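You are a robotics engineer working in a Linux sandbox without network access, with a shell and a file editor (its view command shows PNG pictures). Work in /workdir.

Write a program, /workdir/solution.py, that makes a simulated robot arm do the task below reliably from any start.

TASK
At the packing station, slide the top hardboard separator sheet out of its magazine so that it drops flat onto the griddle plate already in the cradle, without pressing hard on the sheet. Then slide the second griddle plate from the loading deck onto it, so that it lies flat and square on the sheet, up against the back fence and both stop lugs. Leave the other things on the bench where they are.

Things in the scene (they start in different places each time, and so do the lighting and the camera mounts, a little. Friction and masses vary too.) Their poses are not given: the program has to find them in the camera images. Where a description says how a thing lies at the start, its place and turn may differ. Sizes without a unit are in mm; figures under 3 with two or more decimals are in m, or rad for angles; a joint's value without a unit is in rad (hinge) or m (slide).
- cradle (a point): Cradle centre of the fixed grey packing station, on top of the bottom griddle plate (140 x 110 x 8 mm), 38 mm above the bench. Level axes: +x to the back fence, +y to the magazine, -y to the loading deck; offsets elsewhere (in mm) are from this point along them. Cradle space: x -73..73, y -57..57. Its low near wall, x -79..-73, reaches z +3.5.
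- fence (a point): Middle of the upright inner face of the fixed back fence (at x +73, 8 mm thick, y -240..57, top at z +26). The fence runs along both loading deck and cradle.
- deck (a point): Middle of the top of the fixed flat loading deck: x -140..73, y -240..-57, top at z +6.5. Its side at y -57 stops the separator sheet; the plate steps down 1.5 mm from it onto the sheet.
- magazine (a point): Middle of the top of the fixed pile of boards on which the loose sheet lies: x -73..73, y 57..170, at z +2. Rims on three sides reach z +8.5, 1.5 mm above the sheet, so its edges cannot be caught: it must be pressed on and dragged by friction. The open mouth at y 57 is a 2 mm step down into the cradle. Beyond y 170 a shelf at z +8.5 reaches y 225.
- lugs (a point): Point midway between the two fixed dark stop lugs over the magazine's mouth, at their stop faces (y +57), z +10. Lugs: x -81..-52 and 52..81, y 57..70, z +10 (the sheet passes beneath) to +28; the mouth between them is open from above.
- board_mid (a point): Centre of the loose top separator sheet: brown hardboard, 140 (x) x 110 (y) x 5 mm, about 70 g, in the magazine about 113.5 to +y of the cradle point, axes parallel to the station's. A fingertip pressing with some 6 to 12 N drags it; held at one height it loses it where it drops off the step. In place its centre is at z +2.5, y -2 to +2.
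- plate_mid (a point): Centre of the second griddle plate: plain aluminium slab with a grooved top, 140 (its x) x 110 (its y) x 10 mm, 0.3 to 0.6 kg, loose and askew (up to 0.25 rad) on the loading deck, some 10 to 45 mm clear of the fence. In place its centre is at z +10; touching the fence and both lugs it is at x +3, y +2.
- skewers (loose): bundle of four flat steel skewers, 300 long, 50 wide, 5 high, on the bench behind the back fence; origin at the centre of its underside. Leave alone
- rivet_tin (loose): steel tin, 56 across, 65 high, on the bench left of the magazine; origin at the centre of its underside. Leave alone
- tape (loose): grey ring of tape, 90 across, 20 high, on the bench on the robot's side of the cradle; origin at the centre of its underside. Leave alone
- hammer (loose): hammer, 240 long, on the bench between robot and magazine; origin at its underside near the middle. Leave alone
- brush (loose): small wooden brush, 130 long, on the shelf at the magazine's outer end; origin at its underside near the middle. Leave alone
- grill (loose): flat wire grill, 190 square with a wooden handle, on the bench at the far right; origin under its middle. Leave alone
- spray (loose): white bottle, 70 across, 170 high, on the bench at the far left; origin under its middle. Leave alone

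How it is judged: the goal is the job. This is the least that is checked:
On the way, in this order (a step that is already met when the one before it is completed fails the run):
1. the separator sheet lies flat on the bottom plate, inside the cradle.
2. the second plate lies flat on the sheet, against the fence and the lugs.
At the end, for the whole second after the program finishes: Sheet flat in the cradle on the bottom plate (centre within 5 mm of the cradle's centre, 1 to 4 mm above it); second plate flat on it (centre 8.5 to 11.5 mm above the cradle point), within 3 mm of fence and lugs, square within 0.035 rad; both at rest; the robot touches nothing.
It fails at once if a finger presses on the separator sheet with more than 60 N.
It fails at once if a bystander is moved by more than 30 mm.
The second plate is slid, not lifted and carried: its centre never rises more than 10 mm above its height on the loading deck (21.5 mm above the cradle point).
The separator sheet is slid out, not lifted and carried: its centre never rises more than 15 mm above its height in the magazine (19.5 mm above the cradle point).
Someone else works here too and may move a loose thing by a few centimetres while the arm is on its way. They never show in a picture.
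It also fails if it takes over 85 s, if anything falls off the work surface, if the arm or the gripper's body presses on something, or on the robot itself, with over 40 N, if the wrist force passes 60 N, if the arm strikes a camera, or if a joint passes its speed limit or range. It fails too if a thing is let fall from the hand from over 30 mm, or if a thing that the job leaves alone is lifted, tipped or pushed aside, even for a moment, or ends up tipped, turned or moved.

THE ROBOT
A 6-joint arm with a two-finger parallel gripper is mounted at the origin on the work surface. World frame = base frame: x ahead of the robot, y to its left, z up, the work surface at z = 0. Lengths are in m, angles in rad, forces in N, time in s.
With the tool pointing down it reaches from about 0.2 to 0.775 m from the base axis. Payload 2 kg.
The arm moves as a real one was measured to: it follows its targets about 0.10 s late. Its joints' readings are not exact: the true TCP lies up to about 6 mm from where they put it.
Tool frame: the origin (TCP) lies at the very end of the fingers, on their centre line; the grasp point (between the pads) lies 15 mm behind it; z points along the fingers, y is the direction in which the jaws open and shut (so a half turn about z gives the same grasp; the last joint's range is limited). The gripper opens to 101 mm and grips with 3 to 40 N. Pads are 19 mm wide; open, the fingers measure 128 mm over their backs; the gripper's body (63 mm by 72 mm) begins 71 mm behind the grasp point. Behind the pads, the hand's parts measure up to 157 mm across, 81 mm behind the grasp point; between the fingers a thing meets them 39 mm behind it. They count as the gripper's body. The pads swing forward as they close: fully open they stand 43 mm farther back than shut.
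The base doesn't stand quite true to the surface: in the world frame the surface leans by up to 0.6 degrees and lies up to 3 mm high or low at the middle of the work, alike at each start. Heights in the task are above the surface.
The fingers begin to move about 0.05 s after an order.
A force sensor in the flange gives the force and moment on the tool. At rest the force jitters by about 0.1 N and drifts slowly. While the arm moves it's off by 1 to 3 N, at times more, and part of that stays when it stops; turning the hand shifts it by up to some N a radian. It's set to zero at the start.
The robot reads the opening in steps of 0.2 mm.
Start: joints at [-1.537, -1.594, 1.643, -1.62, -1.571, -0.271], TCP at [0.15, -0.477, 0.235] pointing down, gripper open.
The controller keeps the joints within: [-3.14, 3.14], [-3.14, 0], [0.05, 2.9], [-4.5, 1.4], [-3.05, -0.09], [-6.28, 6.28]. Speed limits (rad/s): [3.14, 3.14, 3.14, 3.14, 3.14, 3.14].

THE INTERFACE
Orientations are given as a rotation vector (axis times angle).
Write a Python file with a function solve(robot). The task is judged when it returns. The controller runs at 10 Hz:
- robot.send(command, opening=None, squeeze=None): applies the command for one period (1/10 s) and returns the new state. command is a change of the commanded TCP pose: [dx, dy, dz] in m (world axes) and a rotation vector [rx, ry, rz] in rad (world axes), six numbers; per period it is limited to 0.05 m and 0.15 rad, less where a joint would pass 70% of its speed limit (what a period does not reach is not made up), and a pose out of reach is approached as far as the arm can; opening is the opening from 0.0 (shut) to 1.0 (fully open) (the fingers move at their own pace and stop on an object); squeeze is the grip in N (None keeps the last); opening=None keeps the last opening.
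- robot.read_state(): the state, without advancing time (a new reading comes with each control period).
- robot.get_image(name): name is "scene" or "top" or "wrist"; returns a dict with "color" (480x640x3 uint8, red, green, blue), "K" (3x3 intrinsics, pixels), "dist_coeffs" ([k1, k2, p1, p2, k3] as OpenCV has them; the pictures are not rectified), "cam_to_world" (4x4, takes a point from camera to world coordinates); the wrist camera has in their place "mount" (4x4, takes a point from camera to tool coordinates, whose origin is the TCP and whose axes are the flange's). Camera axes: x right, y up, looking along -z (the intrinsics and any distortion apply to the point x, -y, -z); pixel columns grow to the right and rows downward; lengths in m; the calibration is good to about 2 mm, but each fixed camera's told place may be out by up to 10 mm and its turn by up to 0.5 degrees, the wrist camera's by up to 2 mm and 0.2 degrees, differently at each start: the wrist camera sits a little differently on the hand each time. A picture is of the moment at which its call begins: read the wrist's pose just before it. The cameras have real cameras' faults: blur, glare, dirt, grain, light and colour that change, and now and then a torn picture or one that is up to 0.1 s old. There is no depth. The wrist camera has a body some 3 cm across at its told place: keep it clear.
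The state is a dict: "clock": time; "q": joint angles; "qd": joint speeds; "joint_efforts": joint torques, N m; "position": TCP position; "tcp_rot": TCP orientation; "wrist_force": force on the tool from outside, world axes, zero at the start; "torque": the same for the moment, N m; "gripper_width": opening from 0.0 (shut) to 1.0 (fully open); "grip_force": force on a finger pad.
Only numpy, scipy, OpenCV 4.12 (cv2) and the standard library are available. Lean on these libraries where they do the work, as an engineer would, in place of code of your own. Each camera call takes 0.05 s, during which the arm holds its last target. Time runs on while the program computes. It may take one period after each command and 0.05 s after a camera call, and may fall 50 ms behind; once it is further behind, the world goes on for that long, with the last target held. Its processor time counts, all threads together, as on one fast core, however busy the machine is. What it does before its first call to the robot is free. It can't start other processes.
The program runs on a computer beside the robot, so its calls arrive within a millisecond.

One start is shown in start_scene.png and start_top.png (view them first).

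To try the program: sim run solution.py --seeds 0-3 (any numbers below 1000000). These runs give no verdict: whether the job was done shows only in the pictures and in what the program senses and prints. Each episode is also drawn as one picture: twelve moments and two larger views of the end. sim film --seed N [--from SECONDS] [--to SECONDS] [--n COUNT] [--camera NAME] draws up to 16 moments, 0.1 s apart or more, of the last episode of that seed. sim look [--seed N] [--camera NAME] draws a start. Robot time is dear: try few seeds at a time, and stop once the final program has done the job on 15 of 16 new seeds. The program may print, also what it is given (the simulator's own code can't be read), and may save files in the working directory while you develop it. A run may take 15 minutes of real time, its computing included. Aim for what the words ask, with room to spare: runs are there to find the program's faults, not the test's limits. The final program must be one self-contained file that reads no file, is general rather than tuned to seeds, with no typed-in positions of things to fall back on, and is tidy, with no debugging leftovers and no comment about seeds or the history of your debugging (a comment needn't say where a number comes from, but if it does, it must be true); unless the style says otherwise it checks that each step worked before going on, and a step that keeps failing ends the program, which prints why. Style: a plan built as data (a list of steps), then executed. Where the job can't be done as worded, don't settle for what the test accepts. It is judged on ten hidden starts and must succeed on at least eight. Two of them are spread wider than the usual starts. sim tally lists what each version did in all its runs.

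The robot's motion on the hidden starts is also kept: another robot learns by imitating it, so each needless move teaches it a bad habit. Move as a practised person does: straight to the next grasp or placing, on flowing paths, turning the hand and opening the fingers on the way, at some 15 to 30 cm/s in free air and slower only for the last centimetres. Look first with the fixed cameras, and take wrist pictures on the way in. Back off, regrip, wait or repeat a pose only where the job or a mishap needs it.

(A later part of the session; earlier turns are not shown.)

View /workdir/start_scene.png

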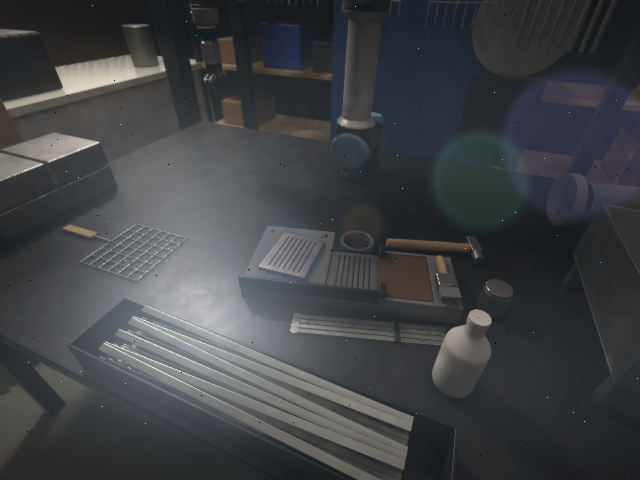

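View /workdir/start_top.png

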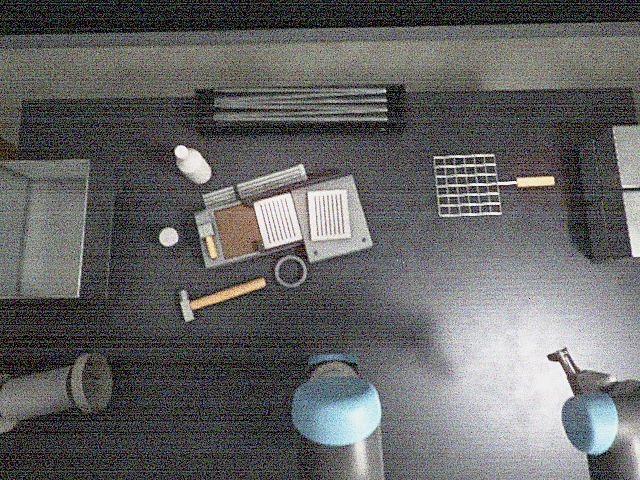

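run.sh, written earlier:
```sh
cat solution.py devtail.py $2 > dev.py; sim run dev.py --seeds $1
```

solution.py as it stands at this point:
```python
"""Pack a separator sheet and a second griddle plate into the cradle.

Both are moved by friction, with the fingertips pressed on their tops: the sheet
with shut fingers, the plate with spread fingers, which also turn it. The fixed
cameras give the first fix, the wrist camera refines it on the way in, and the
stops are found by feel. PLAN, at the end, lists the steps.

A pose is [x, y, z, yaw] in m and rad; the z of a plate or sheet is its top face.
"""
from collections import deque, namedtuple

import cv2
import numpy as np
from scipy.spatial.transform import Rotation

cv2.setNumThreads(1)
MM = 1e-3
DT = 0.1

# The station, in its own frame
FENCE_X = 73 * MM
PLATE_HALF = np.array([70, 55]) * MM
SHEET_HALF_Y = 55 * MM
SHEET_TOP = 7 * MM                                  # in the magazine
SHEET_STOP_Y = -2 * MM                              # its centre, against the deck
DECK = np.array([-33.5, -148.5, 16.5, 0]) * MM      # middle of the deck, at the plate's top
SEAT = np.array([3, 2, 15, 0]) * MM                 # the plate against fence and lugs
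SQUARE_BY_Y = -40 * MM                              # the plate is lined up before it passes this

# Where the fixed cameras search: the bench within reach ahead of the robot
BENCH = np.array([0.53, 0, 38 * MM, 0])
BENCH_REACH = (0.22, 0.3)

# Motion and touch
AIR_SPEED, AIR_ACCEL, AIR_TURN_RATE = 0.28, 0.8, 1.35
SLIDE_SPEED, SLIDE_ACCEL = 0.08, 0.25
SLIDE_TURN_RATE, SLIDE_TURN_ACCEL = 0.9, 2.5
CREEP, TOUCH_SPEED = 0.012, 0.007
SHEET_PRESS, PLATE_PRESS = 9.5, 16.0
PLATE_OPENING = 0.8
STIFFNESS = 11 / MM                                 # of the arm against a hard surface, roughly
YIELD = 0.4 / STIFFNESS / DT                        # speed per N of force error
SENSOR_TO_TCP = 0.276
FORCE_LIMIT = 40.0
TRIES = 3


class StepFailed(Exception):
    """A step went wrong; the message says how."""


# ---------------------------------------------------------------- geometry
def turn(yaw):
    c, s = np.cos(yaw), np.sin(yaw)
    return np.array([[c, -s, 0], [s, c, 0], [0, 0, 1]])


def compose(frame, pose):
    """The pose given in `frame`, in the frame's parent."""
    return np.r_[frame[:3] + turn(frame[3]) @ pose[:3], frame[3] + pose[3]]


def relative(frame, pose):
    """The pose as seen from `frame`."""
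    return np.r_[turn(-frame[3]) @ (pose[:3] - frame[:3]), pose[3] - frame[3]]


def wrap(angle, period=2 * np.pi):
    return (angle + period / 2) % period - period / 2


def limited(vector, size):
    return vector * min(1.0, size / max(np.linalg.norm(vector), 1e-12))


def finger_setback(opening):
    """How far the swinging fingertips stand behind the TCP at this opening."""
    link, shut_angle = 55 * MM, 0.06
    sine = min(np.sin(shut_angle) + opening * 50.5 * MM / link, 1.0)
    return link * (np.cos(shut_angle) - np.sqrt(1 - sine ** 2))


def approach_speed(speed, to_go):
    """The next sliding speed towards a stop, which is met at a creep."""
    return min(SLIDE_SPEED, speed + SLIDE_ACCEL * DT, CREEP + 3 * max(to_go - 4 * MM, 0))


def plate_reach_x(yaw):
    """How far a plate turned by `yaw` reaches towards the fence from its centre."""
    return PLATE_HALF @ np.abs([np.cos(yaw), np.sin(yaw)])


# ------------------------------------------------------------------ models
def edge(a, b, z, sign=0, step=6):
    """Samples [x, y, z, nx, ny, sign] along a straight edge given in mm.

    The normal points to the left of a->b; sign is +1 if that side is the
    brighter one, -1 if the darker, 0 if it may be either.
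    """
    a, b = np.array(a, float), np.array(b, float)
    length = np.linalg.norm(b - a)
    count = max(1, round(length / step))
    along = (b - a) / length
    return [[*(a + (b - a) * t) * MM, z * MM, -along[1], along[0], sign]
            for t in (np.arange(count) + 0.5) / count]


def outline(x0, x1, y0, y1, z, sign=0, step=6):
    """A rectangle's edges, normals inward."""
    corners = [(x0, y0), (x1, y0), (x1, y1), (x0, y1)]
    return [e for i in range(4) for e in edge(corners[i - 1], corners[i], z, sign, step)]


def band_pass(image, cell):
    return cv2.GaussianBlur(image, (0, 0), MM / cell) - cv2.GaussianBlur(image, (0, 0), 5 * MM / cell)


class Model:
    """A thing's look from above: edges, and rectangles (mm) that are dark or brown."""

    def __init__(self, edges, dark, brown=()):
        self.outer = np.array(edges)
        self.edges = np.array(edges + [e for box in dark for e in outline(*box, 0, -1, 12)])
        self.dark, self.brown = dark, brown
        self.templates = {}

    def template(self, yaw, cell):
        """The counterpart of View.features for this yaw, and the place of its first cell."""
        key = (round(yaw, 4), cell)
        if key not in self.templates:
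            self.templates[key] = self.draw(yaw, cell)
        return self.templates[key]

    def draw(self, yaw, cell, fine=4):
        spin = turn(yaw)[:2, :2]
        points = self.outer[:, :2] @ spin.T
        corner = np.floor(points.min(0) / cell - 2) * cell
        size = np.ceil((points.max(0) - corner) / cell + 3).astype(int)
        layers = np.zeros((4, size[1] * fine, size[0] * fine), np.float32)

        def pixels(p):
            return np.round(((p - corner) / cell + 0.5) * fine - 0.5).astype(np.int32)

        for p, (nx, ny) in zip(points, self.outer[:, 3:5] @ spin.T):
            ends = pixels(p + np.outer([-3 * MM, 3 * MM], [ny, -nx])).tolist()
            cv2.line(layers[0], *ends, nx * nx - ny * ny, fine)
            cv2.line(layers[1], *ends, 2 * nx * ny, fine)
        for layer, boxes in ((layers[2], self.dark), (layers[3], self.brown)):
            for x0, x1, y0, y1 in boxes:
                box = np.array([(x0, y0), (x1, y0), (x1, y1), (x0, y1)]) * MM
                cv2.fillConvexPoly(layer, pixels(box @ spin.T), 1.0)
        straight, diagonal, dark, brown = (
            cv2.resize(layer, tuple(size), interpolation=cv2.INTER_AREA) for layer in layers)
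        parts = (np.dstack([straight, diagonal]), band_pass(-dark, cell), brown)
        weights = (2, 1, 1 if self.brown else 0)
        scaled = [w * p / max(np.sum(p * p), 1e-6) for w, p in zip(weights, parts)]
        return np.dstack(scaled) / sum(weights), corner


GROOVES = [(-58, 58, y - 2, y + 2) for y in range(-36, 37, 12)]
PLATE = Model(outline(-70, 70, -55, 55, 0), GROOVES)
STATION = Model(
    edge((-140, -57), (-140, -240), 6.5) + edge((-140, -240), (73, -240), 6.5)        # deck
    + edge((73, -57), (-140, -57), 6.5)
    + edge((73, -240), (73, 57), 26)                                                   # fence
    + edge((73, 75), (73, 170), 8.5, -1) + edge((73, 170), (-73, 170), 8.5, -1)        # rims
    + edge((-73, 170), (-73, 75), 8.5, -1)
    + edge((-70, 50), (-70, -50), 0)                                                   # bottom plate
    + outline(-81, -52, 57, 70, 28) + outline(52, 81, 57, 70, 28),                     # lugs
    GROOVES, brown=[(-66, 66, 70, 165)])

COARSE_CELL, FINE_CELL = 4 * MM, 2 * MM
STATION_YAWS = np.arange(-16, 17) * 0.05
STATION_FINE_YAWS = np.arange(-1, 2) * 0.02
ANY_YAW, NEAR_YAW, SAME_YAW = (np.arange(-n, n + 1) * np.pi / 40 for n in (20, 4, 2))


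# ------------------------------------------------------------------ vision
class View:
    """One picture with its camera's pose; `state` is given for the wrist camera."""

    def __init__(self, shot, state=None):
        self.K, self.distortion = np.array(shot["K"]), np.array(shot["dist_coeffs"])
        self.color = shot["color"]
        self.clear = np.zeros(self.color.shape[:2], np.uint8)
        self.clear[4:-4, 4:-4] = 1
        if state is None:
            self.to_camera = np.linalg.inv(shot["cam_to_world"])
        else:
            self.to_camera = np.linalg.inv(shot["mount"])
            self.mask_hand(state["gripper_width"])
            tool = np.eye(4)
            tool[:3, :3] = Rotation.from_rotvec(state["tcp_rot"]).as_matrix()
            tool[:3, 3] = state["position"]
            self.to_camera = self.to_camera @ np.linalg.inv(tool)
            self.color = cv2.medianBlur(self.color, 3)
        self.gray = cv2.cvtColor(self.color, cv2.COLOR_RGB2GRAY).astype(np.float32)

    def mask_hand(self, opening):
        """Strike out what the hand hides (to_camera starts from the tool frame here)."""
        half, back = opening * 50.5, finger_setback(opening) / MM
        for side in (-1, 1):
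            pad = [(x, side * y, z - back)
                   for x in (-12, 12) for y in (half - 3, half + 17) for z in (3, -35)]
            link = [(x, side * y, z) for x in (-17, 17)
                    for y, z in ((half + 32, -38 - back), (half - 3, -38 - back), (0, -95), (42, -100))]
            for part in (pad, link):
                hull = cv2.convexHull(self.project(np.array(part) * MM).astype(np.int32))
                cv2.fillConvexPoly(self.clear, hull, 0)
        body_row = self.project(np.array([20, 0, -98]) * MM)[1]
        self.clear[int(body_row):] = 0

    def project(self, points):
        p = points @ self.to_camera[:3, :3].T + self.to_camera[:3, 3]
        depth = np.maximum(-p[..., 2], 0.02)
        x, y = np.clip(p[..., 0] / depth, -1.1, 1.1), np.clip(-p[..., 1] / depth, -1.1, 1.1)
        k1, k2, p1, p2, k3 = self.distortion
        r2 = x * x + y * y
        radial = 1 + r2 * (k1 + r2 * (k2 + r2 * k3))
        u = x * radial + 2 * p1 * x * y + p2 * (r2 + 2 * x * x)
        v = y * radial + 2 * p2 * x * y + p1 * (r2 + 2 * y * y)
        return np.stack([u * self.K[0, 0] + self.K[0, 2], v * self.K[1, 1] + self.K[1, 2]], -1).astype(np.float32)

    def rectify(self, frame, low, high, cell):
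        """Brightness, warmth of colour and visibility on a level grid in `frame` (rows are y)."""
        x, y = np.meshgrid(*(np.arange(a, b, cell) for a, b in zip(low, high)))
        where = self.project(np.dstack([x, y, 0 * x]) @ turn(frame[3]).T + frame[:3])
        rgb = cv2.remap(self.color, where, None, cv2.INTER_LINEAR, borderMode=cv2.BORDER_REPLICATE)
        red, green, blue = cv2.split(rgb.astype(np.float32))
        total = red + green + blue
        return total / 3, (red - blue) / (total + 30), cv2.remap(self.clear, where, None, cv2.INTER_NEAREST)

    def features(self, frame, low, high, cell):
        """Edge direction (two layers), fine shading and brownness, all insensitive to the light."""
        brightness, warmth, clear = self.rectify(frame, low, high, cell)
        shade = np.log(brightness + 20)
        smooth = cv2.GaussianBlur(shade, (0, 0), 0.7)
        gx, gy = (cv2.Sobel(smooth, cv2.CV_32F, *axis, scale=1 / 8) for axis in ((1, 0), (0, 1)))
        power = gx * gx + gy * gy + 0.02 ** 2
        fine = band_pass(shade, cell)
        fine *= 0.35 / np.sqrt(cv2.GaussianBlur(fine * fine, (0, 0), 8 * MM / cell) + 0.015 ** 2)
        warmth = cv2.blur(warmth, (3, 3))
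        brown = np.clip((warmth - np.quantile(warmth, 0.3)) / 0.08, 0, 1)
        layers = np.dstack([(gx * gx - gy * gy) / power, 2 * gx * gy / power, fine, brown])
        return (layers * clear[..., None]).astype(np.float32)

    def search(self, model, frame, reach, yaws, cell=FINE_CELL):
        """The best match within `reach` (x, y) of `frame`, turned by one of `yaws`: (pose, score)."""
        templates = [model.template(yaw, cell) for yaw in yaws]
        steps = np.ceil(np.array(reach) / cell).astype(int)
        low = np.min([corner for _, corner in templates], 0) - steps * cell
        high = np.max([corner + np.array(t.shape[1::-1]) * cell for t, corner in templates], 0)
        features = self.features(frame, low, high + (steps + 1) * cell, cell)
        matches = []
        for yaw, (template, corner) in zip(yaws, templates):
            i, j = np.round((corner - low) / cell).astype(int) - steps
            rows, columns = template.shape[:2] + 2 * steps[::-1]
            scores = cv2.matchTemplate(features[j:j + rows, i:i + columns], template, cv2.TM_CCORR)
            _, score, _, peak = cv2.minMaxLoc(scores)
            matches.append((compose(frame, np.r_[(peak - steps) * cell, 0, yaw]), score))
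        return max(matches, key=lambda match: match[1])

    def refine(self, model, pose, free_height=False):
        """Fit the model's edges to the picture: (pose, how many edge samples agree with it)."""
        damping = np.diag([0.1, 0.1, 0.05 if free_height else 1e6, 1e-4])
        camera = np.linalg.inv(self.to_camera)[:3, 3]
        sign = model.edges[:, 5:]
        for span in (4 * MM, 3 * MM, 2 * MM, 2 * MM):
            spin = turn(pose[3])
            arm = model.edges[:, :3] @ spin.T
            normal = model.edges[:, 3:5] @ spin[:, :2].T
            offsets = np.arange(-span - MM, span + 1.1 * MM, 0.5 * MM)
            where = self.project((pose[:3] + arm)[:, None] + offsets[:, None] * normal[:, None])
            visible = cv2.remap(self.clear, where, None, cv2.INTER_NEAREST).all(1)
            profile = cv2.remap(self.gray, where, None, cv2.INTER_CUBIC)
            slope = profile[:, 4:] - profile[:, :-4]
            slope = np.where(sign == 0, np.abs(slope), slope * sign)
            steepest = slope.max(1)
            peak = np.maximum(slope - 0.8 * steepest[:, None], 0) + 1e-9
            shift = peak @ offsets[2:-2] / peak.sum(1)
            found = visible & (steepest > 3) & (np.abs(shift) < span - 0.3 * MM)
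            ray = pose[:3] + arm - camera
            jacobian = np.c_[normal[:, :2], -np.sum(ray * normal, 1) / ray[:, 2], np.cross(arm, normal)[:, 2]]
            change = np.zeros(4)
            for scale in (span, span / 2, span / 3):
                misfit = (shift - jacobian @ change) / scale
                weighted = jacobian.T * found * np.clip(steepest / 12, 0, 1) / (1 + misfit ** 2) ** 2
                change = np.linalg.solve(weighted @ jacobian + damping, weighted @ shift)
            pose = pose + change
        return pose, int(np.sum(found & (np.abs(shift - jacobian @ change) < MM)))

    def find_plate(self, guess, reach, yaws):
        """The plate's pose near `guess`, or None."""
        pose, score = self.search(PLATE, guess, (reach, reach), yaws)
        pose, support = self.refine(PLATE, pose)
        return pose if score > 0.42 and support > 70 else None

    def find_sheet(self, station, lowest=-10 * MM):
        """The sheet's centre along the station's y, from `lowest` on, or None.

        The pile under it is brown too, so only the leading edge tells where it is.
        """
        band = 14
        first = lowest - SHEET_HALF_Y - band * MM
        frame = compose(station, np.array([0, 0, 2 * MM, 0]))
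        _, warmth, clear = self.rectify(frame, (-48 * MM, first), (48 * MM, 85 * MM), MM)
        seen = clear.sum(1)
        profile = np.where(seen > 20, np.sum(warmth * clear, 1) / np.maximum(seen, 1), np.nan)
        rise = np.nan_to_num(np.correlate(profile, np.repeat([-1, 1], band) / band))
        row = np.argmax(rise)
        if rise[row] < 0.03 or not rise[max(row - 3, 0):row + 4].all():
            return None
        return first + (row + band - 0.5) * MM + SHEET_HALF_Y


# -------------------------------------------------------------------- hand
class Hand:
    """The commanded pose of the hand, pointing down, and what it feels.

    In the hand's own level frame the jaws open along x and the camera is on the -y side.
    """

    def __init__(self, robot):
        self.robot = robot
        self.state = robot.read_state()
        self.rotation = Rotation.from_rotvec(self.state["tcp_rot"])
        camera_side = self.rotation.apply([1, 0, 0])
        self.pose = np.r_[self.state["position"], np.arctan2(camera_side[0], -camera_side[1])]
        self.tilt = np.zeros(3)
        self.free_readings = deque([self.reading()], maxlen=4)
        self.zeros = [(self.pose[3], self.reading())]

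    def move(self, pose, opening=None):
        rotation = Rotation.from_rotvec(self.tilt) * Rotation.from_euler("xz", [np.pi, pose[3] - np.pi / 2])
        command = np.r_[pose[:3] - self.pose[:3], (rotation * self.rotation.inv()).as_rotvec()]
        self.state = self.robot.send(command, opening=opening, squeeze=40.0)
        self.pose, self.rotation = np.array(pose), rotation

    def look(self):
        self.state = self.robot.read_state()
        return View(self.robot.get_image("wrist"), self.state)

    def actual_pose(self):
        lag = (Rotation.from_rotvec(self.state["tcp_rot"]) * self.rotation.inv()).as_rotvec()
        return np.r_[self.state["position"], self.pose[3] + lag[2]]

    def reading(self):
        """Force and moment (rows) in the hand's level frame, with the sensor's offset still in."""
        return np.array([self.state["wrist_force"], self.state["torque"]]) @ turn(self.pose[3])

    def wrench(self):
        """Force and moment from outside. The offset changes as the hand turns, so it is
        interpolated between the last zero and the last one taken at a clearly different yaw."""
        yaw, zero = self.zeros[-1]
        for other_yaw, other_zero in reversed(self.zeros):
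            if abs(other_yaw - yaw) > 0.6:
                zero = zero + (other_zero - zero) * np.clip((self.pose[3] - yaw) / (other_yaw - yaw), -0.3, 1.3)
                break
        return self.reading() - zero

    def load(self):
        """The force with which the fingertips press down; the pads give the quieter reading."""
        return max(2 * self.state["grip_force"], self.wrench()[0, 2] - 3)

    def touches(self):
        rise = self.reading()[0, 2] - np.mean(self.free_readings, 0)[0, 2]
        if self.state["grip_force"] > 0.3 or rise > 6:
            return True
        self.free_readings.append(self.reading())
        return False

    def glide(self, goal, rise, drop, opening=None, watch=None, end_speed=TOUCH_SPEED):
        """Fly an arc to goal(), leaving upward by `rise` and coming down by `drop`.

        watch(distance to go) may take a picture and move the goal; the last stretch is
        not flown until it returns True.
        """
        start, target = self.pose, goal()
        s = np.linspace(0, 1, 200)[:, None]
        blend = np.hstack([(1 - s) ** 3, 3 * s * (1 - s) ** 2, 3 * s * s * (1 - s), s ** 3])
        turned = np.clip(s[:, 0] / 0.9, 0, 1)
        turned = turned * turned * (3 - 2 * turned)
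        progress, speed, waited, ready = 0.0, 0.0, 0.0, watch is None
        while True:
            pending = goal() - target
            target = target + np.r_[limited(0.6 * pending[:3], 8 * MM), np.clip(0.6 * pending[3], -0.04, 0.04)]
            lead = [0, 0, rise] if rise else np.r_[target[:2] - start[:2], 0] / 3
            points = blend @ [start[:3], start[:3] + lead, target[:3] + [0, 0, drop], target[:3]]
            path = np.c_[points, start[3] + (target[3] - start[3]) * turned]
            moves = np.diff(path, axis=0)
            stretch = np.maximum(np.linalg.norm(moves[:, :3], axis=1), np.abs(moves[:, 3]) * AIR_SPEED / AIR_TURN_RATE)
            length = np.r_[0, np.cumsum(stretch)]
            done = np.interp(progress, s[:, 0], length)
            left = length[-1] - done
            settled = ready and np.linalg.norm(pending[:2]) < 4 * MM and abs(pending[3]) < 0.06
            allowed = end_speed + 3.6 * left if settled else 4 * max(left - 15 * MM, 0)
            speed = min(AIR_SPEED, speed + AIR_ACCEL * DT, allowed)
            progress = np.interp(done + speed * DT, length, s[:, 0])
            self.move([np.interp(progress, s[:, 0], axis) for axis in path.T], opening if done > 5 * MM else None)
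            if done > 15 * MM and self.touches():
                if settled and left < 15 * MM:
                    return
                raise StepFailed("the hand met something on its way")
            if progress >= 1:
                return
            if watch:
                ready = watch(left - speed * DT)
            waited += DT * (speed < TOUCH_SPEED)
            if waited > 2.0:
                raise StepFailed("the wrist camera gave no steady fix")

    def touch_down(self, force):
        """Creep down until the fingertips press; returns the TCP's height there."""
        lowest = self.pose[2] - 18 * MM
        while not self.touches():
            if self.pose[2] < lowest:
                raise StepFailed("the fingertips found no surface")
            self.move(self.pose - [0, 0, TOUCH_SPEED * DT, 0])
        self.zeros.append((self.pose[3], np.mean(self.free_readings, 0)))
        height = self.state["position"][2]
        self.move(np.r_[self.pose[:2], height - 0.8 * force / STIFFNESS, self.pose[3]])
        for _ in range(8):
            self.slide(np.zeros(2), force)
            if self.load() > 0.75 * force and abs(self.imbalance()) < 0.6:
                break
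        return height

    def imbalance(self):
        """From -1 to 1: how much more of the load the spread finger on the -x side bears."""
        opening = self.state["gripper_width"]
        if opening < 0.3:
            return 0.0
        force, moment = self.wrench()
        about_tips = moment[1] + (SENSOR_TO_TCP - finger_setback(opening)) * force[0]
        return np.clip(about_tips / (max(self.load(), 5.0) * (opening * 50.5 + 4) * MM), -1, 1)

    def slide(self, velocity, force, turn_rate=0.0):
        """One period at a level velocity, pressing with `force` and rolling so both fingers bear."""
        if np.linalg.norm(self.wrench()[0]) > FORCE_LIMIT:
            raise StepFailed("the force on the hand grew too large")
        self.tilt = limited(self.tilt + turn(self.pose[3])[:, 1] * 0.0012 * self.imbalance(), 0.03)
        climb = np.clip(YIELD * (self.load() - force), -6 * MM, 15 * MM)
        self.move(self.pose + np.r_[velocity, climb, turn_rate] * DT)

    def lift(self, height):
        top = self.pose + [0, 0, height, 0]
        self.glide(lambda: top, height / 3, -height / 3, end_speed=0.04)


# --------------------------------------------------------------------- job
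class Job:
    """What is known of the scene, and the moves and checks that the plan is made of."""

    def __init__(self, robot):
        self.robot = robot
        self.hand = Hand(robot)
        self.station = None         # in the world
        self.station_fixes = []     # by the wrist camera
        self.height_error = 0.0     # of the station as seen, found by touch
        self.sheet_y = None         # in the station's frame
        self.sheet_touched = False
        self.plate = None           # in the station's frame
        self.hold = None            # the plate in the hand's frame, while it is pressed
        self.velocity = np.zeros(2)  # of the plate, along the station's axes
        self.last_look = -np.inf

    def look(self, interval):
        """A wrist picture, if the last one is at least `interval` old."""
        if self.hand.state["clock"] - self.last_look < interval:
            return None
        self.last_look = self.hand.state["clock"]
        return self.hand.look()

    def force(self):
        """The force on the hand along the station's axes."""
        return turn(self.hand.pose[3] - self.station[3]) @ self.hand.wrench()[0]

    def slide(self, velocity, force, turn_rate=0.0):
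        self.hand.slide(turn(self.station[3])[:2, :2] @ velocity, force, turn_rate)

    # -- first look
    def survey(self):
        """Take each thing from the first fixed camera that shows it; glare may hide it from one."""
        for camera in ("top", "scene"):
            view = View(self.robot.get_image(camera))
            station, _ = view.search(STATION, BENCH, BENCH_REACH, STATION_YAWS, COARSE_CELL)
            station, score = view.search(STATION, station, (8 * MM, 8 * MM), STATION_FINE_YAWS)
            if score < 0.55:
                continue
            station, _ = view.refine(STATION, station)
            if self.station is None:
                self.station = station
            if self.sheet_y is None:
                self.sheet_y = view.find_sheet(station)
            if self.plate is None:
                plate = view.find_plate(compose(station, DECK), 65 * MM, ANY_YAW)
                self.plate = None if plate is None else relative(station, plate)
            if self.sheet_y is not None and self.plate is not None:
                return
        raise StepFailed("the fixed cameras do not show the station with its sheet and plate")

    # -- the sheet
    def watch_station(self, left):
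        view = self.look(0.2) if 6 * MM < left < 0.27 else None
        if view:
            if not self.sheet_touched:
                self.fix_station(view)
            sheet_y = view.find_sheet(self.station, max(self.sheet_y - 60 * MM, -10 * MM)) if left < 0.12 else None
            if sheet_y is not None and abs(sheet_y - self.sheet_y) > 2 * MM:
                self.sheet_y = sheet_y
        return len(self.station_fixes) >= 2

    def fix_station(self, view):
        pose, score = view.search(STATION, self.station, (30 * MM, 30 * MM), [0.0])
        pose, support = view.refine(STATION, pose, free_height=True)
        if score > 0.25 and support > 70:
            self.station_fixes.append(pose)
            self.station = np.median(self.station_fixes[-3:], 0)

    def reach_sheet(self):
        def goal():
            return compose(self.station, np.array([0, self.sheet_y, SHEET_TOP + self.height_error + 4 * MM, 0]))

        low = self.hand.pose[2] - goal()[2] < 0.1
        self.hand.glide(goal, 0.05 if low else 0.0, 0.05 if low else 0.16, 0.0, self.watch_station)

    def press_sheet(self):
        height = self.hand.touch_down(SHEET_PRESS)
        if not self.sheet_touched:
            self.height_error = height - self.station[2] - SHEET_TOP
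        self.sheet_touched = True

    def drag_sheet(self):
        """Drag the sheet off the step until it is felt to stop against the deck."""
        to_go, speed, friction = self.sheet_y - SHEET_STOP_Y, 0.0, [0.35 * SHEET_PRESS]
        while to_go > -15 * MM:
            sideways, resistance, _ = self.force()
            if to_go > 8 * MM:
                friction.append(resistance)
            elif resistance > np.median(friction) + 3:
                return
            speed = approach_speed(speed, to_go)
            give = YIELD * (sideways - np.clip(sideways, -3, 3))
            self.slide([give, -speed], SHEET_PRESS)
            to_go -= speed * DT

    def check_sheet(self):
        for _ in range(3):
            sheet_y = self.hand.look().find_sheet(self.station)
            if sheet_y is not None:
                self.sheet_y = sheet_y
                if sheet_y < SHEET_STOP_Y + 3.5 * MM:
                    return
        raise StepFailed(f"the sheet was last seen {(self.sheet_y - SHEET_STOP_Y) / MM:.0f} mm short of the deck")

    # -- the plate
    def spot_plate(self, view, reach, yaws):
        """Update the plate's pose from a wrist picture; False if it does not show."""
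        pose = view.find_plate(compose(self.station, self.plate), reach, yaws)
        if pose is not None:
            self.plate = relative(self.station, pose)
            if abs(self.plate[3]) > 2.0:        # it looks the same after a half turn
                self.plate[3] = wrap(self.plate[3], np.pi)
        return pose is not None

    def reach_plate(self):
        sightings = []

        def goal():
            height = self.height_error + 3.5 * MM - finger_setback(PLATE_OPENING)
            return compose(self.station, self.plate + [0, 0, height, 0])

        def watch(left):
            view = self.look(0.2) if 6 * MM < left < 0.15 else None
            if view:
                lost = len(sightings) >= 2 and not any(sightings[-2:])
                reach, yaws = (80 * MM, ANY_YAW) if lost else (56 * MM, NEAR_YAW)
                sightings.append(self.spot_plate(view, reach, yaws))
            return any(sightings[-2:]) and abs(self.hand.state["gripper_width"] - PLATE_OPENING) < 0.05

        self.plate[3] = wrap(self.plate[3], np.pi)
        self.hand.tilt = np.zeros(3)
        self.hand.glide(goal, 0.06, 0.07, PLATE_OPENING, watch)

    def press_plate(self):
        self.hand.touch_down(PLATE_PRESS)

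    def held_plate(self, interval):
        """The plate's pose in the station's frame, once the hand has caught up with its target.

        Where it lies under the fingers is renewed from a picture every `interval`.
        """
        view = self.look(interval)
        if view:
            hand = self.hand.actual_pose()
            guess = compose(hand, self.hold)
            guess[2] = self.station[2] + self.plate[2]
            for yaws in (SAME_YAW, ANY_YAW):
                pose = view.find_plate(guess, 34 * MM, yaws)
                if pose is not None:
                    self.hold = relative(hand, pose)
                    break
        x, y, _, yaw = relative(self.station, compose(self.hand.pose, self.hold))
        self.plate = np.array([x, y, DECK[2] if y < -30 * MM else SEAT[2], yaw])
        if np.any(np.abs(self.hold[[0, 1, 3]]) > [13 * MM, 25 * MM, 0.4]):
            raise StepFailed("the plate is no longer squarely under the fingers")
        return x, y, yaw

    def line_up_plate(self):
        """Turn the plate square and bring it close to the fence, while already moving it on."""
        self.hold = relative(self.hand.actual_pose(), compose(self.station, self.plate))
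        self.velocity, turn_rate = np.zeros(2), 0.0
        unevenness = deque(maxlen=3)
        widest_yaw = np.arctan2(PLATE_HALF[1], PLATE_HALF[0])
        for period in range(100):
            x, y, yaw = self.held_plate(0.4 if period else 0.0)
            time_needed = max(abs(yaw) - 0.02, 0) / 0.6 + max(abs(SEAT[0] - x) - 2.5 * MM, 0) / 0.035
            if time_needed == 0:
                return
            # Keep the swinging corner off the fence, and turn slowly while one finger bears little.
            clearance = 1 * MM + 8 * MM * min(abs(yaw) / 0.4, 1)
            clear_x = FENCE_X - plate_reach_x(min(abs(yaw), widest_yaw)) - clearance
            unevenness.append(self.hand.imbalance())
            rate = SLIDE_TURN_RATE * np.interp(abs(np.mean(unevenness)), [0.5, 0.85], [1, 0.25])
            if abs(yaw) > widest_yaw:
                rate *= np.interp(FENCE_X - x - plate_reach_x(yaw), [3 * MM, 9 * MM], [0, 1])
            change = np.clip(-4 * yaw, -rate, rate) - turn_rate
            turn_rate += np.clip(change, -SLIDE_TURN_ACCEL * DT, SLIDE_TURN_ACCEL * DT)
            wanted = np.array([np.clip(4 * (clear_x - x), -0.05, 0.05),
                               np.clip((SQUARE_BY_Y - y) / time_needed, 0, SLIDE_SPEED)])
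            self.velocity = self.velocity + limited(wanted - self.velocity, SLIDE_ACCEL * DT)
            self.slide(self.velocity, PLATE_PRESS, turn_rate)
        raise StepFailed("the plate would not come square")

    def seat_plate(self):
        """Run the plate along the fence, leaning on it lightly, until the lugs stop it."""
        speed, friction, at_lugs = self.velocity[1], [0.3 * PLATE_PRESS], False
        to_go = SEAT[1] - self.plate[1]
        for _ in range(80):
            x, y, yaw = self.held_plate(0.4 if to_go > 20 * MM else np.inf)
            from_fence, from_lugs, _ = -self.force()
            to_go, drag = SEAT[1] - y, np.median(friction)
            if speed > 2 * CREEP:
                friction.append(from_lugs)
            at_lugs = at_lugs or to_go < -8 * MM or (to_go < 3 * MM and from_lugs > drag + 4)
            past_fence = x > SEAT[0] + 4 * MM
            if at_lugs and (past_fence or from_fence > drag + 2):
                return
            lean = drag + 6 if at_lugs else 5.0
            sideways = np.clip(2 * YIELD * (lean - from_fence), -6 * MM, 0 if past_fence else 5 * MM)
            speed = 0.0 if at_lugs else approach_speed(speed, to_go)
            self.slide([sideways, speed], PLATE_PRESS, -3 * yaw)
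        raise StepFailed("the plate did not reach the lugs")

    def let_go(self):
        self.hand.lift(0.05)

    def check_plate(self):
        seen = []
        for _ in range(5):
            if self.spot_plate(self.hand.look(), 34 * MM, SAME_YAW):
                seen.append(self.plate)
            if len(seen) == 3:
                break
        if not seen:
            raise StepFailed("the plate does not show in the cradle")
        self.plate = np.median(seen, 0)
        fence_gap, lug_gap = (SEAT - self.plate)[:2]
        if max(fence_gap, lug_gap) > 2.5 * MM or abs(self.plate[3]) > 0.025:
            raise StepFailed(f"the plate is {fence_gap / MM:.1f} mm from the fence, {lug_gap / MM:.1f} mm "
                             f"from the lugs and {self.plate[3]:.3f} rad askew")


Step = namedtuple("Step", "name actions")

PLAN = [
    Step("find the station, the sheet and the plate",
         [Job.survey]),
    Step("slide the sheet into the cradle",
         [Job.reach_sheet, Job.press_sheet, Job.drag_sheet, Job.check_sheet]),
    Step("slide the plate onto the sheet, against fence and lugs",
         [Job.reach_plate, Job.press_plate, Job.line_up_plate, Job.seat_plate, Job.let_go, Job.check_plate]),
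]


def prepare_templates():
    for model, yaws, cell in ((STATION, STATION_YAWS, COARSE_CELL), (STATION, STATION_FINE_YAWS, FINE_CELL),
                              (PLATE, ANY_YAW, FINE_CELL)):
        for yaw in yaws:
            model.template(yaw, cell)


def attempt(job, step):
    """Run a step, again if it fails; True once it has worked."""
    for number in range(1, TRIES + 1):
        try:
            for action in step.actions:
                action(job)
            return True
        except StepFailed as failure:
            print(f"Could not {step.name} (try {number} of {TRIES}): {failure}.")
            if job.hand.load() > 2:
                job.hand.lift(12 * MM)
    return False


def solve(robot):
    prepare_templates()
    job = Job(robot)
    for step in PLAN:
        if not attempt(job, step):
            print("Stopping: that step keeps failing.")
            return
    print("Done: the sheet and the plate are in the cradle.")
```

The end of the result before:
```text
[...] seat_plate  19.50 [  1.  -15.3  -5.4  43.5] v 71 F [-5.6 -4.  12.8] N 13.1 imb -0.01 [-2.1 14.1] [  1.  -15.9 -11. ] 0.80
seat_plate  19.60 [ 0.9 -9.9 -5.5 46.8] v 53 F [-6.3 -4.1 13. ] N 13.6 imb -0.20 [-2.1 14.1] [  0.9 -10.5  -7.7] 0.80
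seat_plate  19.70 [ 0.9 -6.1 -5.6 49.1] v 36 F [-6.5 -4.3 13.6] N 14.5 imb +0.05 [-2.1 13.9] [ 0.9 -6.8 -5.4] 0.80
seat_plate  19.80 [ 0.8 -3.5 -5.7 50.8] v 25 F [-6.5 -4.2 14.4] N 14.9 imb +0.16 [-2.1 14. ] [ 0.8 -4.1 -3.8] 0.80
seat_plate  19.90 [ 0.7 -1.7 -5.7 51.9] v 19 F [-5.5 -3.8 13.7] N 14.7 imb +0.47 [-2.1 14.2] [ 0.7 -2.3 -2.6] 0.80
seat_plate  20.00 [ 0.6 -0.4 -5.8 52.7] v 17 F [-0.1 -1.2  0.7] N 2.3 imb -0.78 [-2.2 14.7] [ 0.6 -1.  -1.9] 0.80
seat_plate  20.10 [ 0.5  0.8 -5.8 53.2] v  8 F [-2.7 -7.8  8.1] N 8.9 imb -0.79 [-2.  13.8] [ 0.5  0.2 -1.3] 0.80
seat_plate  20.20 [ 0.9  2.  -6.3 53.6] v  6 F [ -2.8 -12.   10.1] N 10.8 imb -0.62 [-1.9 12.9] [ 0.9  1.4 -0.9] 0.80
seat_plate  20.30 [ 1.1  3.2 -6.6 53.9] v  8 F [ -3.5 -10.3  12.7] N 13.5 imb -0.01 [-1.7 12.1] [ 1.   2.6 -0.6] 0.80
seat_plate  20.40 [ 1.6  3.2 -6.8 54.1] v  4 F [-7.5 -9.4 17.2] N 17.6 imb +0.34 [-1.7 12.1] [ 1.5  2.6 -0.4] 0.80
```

```bash
cd /workdir; python3 - <<'E'
s=open('solution.py').read()
a="SQUARE_BY_Y = -40 * MM                              # the plate is lined up before it passes this"
assert a in s
s=s.replace(a,"SQUARE_BY_Y = -62 * MM                              # the plate is lined up before it tips off the deck")
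open('solution.py','w').write(s)
E
cat > inj1.py <<'E'
_mv=Hand.move
def mv(self,pose,opening=None):
    t=self.tilt;self.tilt=t+[.004,-.0095,0];_mv(self,pose,opening);self.tilt=t
Hand.move=mv
def HOOK(job,name):
    if name=='reach_plate' and not hasattr(job,'x'): job.x=1;job.plate=job.plate+[.03,-.035,0,.2]
E
sh run.sh 5,9 inj1.py
```

```bash
cd /workdir; sed -n 300,620p solution.py; awk 'length>120' solution.py
```

```text
seed 5: ran (18.07 s, 0.17 s of it while the program computed)
  peaks (forces smoothed over 0.04 s; joint_speed as a share of its limit): {'wrist_N': 20.12, 'joint_speed': 0.4}
  printed:
    survey       t=0.2 st [ 528.5    7.7   38.  -115.8] sheet 113.5 fixes 0 pl [ -27.8 -143.3   16.5 1507.5]
    reach_sheet  t=4.0 st [ 533.8    9.    39.1 -113.1] sheet 111.0 fixes 6
    press_sheet  t=4.6 herr 1.8 hold  n 6 load 0.0..8.9 endF [-1.7  0.1  9. ] tilt [ 4.  -9.5]
    drag_sheet   t=7.2 hold  n 26 load 0.0..10.8 endF [-0.5 10.4  9.8] tilt [ 4.  -9.5]
    check_sheet  t=7.3 sheet -1.5
    reach_plate  t=9.6 pl [  -27.9  -145.6    16.5 -1633.2]
    press_plate  t=10.9 hold  n 13 load 0.0..15.6 endF [-3.5  1.1 15. ] tilt [-3.9 -8.1]
    line_up_plate t=14.2 pl [  0.5 -59.7  16.5  -4. ] hold [ -0.1  -0.4  19.3 -34.9] n 29 load 13.6..16.8 endF [-3.2 -3.  16.1] tilt [ 6.1 -0.6]
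    seat_plate   t=16.1 pl [ 2.8  3.3 15.  -0. ] hold [ -0.8   0.1  18.5 -36.8] n 18 load 8.8..16.9 endF [-8.5 -8.8 16.7] tilt [ 6.1 -1.2]
    let_go       t=16.6
    check_plate  t=16.8 pl [ 3.5  0.7 15.  11.1]
    Done: the sheet and the plate are in the cradle.
    file 0.2918
seed 9: ran (17.8 s, 0.35 s of it while the program computed)
  peaks (forces smoothed over 0.04 s; joint_speed as a share of its limit): {'wrist_N': 24.0, 'joint_speed': 0.4}
  printed:
    survey       t=0.5 st [629.3  27.   38.  130.5] sheet 111.5 fixes 0 pl [  -12.6  -151.8    16.5 -1463.1]
    reach_sheet  t=4.5 st [626.3  25.   39.5 138.4] sheet 114.0 fixes 6
    press_sheet  t=5.2 herr 1.2 hold  n 7 load 0.0..8.0 endF [-2.   0.1  8. ] tilt [ 4.  -9.5]
    drag_sheet   t=7.5 hold  n 23 load 0.0..10.1 endF [-0.7  5.5  8.4] tilt [ 4.  -9.5]
    check_sheet  t=7.5 sheet -2.5
    reach_plate  t=9.8 pl [  -24.2  -155.     16.5 -1473.5]
    press_plate  t=10.7 hold  n 9 load 0.0..14.1 endF [-2.6  2.1 13.7] tilt [  0.2 -10.4]
    line_up_plate t=14.1 pl [  0.7 -58.4  16.5  -3.2] hold [  -0.5   -7.    20.  -174. ] n 30 load 12.5..17.6 endF [-5.4 -4.3 16.8] tilt [6.6 4.1]
    seat_plate   t=15.8 pl [ 2.   3.3 15.  -0.3] hold [  -1.8   -6.    19.2 -198.3] n 17 load 10.3..18.0 endF [ -9.5 -13.3  17.5] tilt [6.7 4.2]
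    let_go       t=16.4
    check_plate  t=16.5 pl [ 2.5  0.9 15.  -4.3]
    Done: the sheet and the plate are in the cradle.
    file 0.3052
seed 5 drawn, picture: /workdir/pics/film_28_5.png
seed 9 drawn, picture: /workdir/pics/film_28_9.png
2 run
```

```text

        The pile under it is brown too, so only the leading edge tells where it is.
        """
        band = 14
        first = lowest - SHEET_HALF_Y - band * MM
        frame = compose(station, np.array([0, 0, 2 * MM, 0]))
        _, warmth, clear = self.rectify(frame, (-48 * MM, first), (48 * MM, 85 * MM), MM)
        seen = clear.sum(1)
        profile = np.where(seen > 20, np.sum(warmth * clear, 1) / np.maximum(seen, 1), np.nan)
        rise = np.nan_to_num(np.correlate(profile, np.repeat([-1, 1], band) / band))
        row = np.argmax(rise)
        if rise[row] < 0.03 or not rise[max(row - 3, 0):row + 4].all():
            return None
        return first + (row + band - 0.5) * MM + SHEET_HALF_Y


# -------------------------------------------------------------------- hand
class Hand:
    """The commanded pose of the hand, pointing down, and what it feels.

    In the hand's own level frame the jaws open along x and the camera is on the -y side.
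    """

    def __init__(self, robot):
        self.robot = robot
        self.state = robot.read_state()
        self.rotation = Rotation.from_rotvec(self.state["tcp_rot"])
        camera_side = self.rotation.apply([1, 0, 0])
        self.pose = np.r_[self.state["position"], np.arctan2(camera_side[0], -camera_side[1])]
        self.tilt = np.zeros(3)
        self.free_readings = deque([self.reading()], maxlen=4)
        self.zeros = [(self.pose[3], self.reading())]

    def move(self, pose, opening=None):
        rotation = Rotation.from_rotvec(self.tilt) * Rotation.from_euler("xz", [np.pi, pose[3] - np.pi / 2])
        command = np.r_[pose[:3] - self.pose[:3], (rotation * self.rotation.inv()).as_rotvec()]
        self.state = self.robot.send(command, opening=opening, squeeze=40.0)
        self.pose, self.rotation = np.array(pose), rotation

    def look(self):
        self.state = self.robot.read_state()
        return View(self.robot.get_image("wrist"), self.state)

    def actual_pose(self):
        lag = (Rotation.from_rotvec(self.state["tcp_rot"]) * self.rotation.inv()).as_rotvec()
        return np.r_[self.state["position"], self.pose[3] + lag[2]]

    def reading(self):
        """Force and moment (rows) in the hand's level frame, with the sensor's offset still in."""
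        return np.array([self.state["wrist_force"], self.state["torque"]]) @ turn(self.pose[3])

    def wrench(self):
        """Force and moment from outside. The offset changes as the hand turns, so it is
        interpolated between the last zero and the last one taken at a clearly different yaw."""
        yaw, zero = self.zeros[-1]
        for other_yaw, other_zero in reversed(self.zeros):
            if abs(other_yaw - yaw) > 0.6:
                zero = zero + (other_zero - zero) * np.clip((self.pose[3] - yaw) / (other_yaw - yaw), -0.3, 1.3)
                break
        return self.reading() - zero

    def load(self):
        """The force with which the fingertips press down; the pads give the quieter reading."""
        return max(2 * self.state["grip_force"], self.wrench()[0, 2] - 3)

    def touches(self):
        rise = self.reading()[0, 2] - np.mean(self.free_readings, 0)[0, 2]
        if self.state["grip_force"] > 0.3 or rise > 6:
            return True
        self.free_readings.append(self.reading())
        return False

    def glide(self, goal, rise, drop, opening=None, watch=None, end_speed=TOUCH_SPEED):
        """Fly an arc to goal(), leaving upward by `rise` and coming down by `drop`.

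        watch(distance to go) may take a picture and move the goal; the last stretch is
        not flown until it returns True.
        """
        start, target = self.pose, goal()
        s = np.linspace(0, 1, 200)[:, None]
        blend = np.hstack([(1 - s) ** 3, 3 * s * (1 - s) ** 2, 3 * s * s * (1 - s), s ** 3])
        turned = np.clip(s[:, 0] / 0.9, 0, 1)
        turned = turned * turned * (3 - 2 * turned)
        progress, speed, waited, ready = 0.0, 0.0, 0.0, watch is None
        while True:
            pending = goal() - target
            target = target + np.r_[limited(0.6 * pending[:3], 8 * MM), np.clip(0.6 * pending[3], -0.04, 0.04)]
            lead = [0, 0, rise] if rise else np.r_[target[:2] - start[:2], 0] / 3
            points = blend @ [start[:3], start[:3] + lead, target[:3] + [0, 0, drop], target[:3]]
            path = np.c_[points, start[3] + (target[3] - start[3]) * turned]
            moves = np.diff(path, axis=0)
            stretch = np.maximum(np.linalg.norm(moves[:, :3], axis=1), np.abs(moves[:, 3]) * AIR_SPEED / AIR_TURN_RATE)
            length = np.r_[0, np.cumsum(stretch)]
            done = np.interp(progress, s[:, 0], length)
            left = length[-1] - done
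            settled = ready and np.linalg.norm(pending[:2]) < 4 * MM and abs(pending[3]) < 0.06
            allowed = end_speed + 3.6 * left if settled else 4 * max(left - 15 * MM, 0)
            speed = min(AIR_SPEED, speed + AIR_ACCEL * DT, allowed)
            progress = np.interp(done + speed * DT, length, s[:, 0])
            self.move([np.interp(progress, s[:, 0], axis) for axis in path.T], opening if done > 5 * MM else None)
            if done > 15 * MM and self.touches():
                if settled and left < 15 * MM:
                    return
                raise StepFailed("the hand met something on its way")
            if progress >= 1:
                return
            if watch:
                ready = watch(left - speed * DT)
            waited += DT * (speed < TOUCH_SPEED)
            if waited > 2.0:
                raise StepFailed("the wrist camera gave no steady fix")

    def touch_down(self, force):
        """Creep down until the fingertips press; returns the TCP's height there."""
        lowest = self.pose[2] - 18 * MM
        while not self.touches():
            if self.pose[2] < lowest:
                raise StepFailed("the fingertips found no surface")
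            self.move(self.pose - [0, 0, TOUCH_SPEED * DT, 0])
        self.zeros.append((self.pose[3], np.mean(self.free_readings, 0)))
        height = self.state["position"][2]
        self.move(np.r_[self.pose[:2], height - 0.8 * force / STIFFNESS, self.pose[3]])
        for _ in range(8):
            self.slide(np.zeros(2), force)
            if self.load() > 0.75 * force and abs(self.imbalance()) < 0.6:
                break
        return height

    def imbalance(self):
        """From -1 to 1: how much more of the load the spread finger on the -x side bears."""
        opening = self.state["gripper_width"]
        if opening < 0.3:
            return 0.0
        force, moment = self.wrench()
        about_tips = moment[1] + (SENSOR_TO_TCP - finger_setback(opening)) * force[0]
        return np.clip(about_tips / (max(self.load(), 5.0) * (opening * 50.5 + 4) * MM), -1, 1)

    def slide(self, velocity, force, turn_rate=0.0):
        """One period at a level velocity, pressing with `force` and rolling so both fingers bear."""
        if np.linalg.norm(self.wrench()[0]) > FORCE_LIMIT:
            raise StepFailed("the force on the hand grew too large")
        self.tilt = limited(self.tilt + turn(self.pose[3])[:, 1] * 0.0012 * self.imbalance(), 0.03)
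        climb = np.clip(YIELD * (self.load() - force), -6 * MM, 15 * MM)
        self.move(self.pose + np.r_[velocity, climb, turn_rate] * DT)

    def lift(self, height):
        top = self.pose + [0, 0, height, 0]
        self.glide(lambda: top, height / 3, -height / 3, end_speed=0.04)


# --------------------------------------------------------------------- job
class Job:
    """What is known of the scene, and the moves and checks that the plan is made of."""

    def __init__(self, robot):
        self.robot = robot
        self.hand = Hand(robot)
        self.station = None         # in the world
        self.station_fixes = []     # by the wrist camera
        self.height_error = 0.0     # of the station as seen, found by touch
        self.sheet_y = None         # in the station's frame
        self.sheet_touched = False
        self.plate = None           # in the station's frame
        self.hold = None            # the plate in the hand's frame, while it is pressed
        self.velocity = np.zeros(2)  # of the plate, along the station's axes
        self.last_look = -np.inf

    def look(self, interval):
        """A wrist picture, if the last one is at least `interval` old."""
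        if self.hand.state["clock"] - self.last_look < interval:
            return None
        self.last_look = self.hand.state["clock"]
        return self.hand.look()

    def force(self):
        """The force on the hand along the station's axes."""
        return turn(self.hand.pose[3] - self.station[3]) @ self.hand.wrench()[0]

    def slide(self, velocity, force, turn_rate=0.0):
        self.hand.slide(turn(self.station[3])[:2, :2] @ velocity, force, turn_rate)

    # -- first look
    def survey(self):
        """Take each thing from the first fixed camera that shows it; glare may hide it from one."""
        for camera in ("top", "scene"):
            view = View(self.robot.get_image(camera))
            station, _ = view.search(STATION, BENCH, BENCH_REACH, STATION_YAWS, COARSE_CELL)
            station, score = view.search(STATION, station, (8 * MM, 8 * MM), STATION_FINE_YAWS)
            if score < 0.55:
                continue
            station, _ = view.refine(STATION, station)
            if self.station is None:
                self.station = station
            if self.sheet_y is None:
                self.sheet_y = view.find_sheet(station)
            if self.plate is None:
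                plate = view.find_plate(compose(station, DECK), 65 * MM, ANY_YAW)
                self.plate = None if plate is None else relative(station, plate)
            if self.sheet_y is not None and self.plate is not None:
                return
        raise StepFailed("the fixed cameras do not show the station with its sheet and plate")

    # -- the sheet
    def watch_station(self, left):
        view = self.look(0.2) if 6 * MM < left < 0.27 else None
        if view:
            if not self.sheet_touched:
                self.fix_station(view)
            sheet_y = view.find_sheet(self.station, max(self.sheet_y - 60 * MM, -10 * MM)) if left < 0.12 else None
            if sheet_y is not None and abs(sheet_y - self.sheet_y) > 2 * MM:
                self.sheet_y = sheet_y
        return len(self.station_fixes) >= 2

    def fix_station(self, view):
        pose, score = view.search(STATION, self.station, (30 * MM, 30 * MM), [0.0])
        pose, support = view.refine(STATION, pose, free_height=True)
        if score > 0.25 and support > 70:
            self.station_fixes.append(pose)
            self.station = np.median(self.station_fixes[-3:], 0)

    def reach_sheet(self):
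        def goal():
            return compose(self.station, np.array([0, self.sheet_y, SHEET_TOP + self.height_error + 4 * MM, 0]))

        low = self.hand.pose[2] - goal()[2] < 0.1
        self.hand.glide(goal, 0.05 if low else 0.0, 0.05 if low else 0.16, 0.0, self.watch_station)

    def press_sheet(self):
        height = self.hand.touch_down(SHEET_PRESS)
        if not self.sheet_touched:
            self.height_error = height - self.station[2] - SHEET_TOP
        self.sheet_touched = True

    def drag_sheet(self):
        """Drag the sheet off the step until it is felt to stop against the deck."""
        to_go, speed, friction = self.sheet_y - SHEET_STOP_Y, 0.0, [0.35 * SHEET_PRESS]
        while to_go > -15 * MM:
            sideways, resistance, _ = self.force()
            if to_go > 8 * MM:
                friction.append(resistance)
            elif resistance > np.median(friction) + 3:
                return
            speed = approach_speed(speed, to_go)
            give = YIELD * (sideways - np.clip(sideways, -3, 3))
            self.slide([give, -speed], SHEET_PRESS)
            to_go -= speed * DT

    def check_sheet(self):
        for _ in range(3):
            sheet_y = self.hand.look().find_sheet(self.station)
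            if sheet_y is not None:
                self.sheet_y = sheet_y
                if sheet_y < SHEET_STOP_Y + 3.5 * MM:
                    return
        raise StepFailed(f"the sheet was last seen {(self.sheet_y - SHEET_STOP_Y) / MM:.0f} mm short of the deck")

    # -- the plate
    def spot_plate(self, view, reach, yaws):
        """Update the plate's pose from a wrist picture; False if it does not show."""
        pose = view.find_plate(compose(self.station, self.plate), reach, yaws)
        if pose is not None:
            self.plate = relative(self.station, pose)
            if abs(self.plate[3]) > 2.0:        # it looks the same after a half turn
                self.plate[3] = wrap(self.plate[3], np.pi)
        return pose is not None

    def reach_plate(self):
        sightings = []

        def goal():
            height = self.height_error + 3.5 * MM - finger_setback(PLATE_OPENING)
            return compose(self.station, self.plate + [0, 0, height, 0])

        def watch(left):
            view = self.look(0.2) if 6 * MM < left < 0.15 else None
            if view:
                lost = len(sightings) >= 2 and not any(sightings[-2:])
                reach, yaws = (80 * MM, ANY_YAW) if lost else (56 * MM, NEAR_YAW)
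                sightings.append(self.spot_plate(view, reach, yaws))
            return any(sightings[-2:]) and abs(self.hand.state["gripper_width"] - PLATE_OPENING) < 0.05

        self.plate[3] = wrap(self.plate[3], np.pi)
        self.hand.tilt = np.zeros(3)
        self.hand.glide(goal, 0.06, 0.07, PLATE_OPENING, watch)

    def press_plate(self):
        self.hand.touch_down(PLATE_PRESS)

    def held_plate(self, interval):
        """The plate's pose in the station's frame, once the hand has caught up with its target.

        Where it lies under the fingers is renewed from a picture every `interval`.
        """
        view = self.look(interval)
        if view:
            hand = self.hand.actual_pose()
            guess = compose(hand, self.hold)
            guess[2] = self.station[2] + self.plate[2]
            for yaws in (SAME_YAW, ANY_YAW):
                pose = view.find_plate(guess, 34 * MM, yaws)
                if pose is not None:
                    self.hold = relative(hand, pose)
                    break
        x, y, _, yaw = relative(self.station, compose(self.hand.pose, self.hold))
        self.plate = np.array([x, y, DECK[2] if y < -30 * MM else SEAT[2], yaw])
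        if np.any(np.abs(self.hold[[0, 1, 3]]) > [13 * MM, 25 * MM, 0.4]):
            raise StepFailed("the plate is no longer squarely under the fingers")
        return x, y, yaw

    def line_up_plate(self):
        """Turn the plate square and bring it close to the fence, while already moving it on."""
        self.hold = relative(self.hand.actual_pose(), compose(self.station, self.plate))
        self.velocity, turn_rate = np.zeros(2), 0.0
        unevenness = deque(maxlen=3)
        widest_yaw = np.arctan2(PLATE_HALF[1], PLATE_HALF[0])
        for period in range(100):
            x, y, yaw = self.held_plate(0.4 if period else 0.0)
            time_needed = max(abs(yaw) - 0.02, 0) / 0.6 + max(abs(SEAT[0] - x) - 2.5 * MM, 0) / 0.035
            if time_needed == 0:
                return
            # Keep the swinging corner off the fence, and turn slowly while one finger bears little.
```

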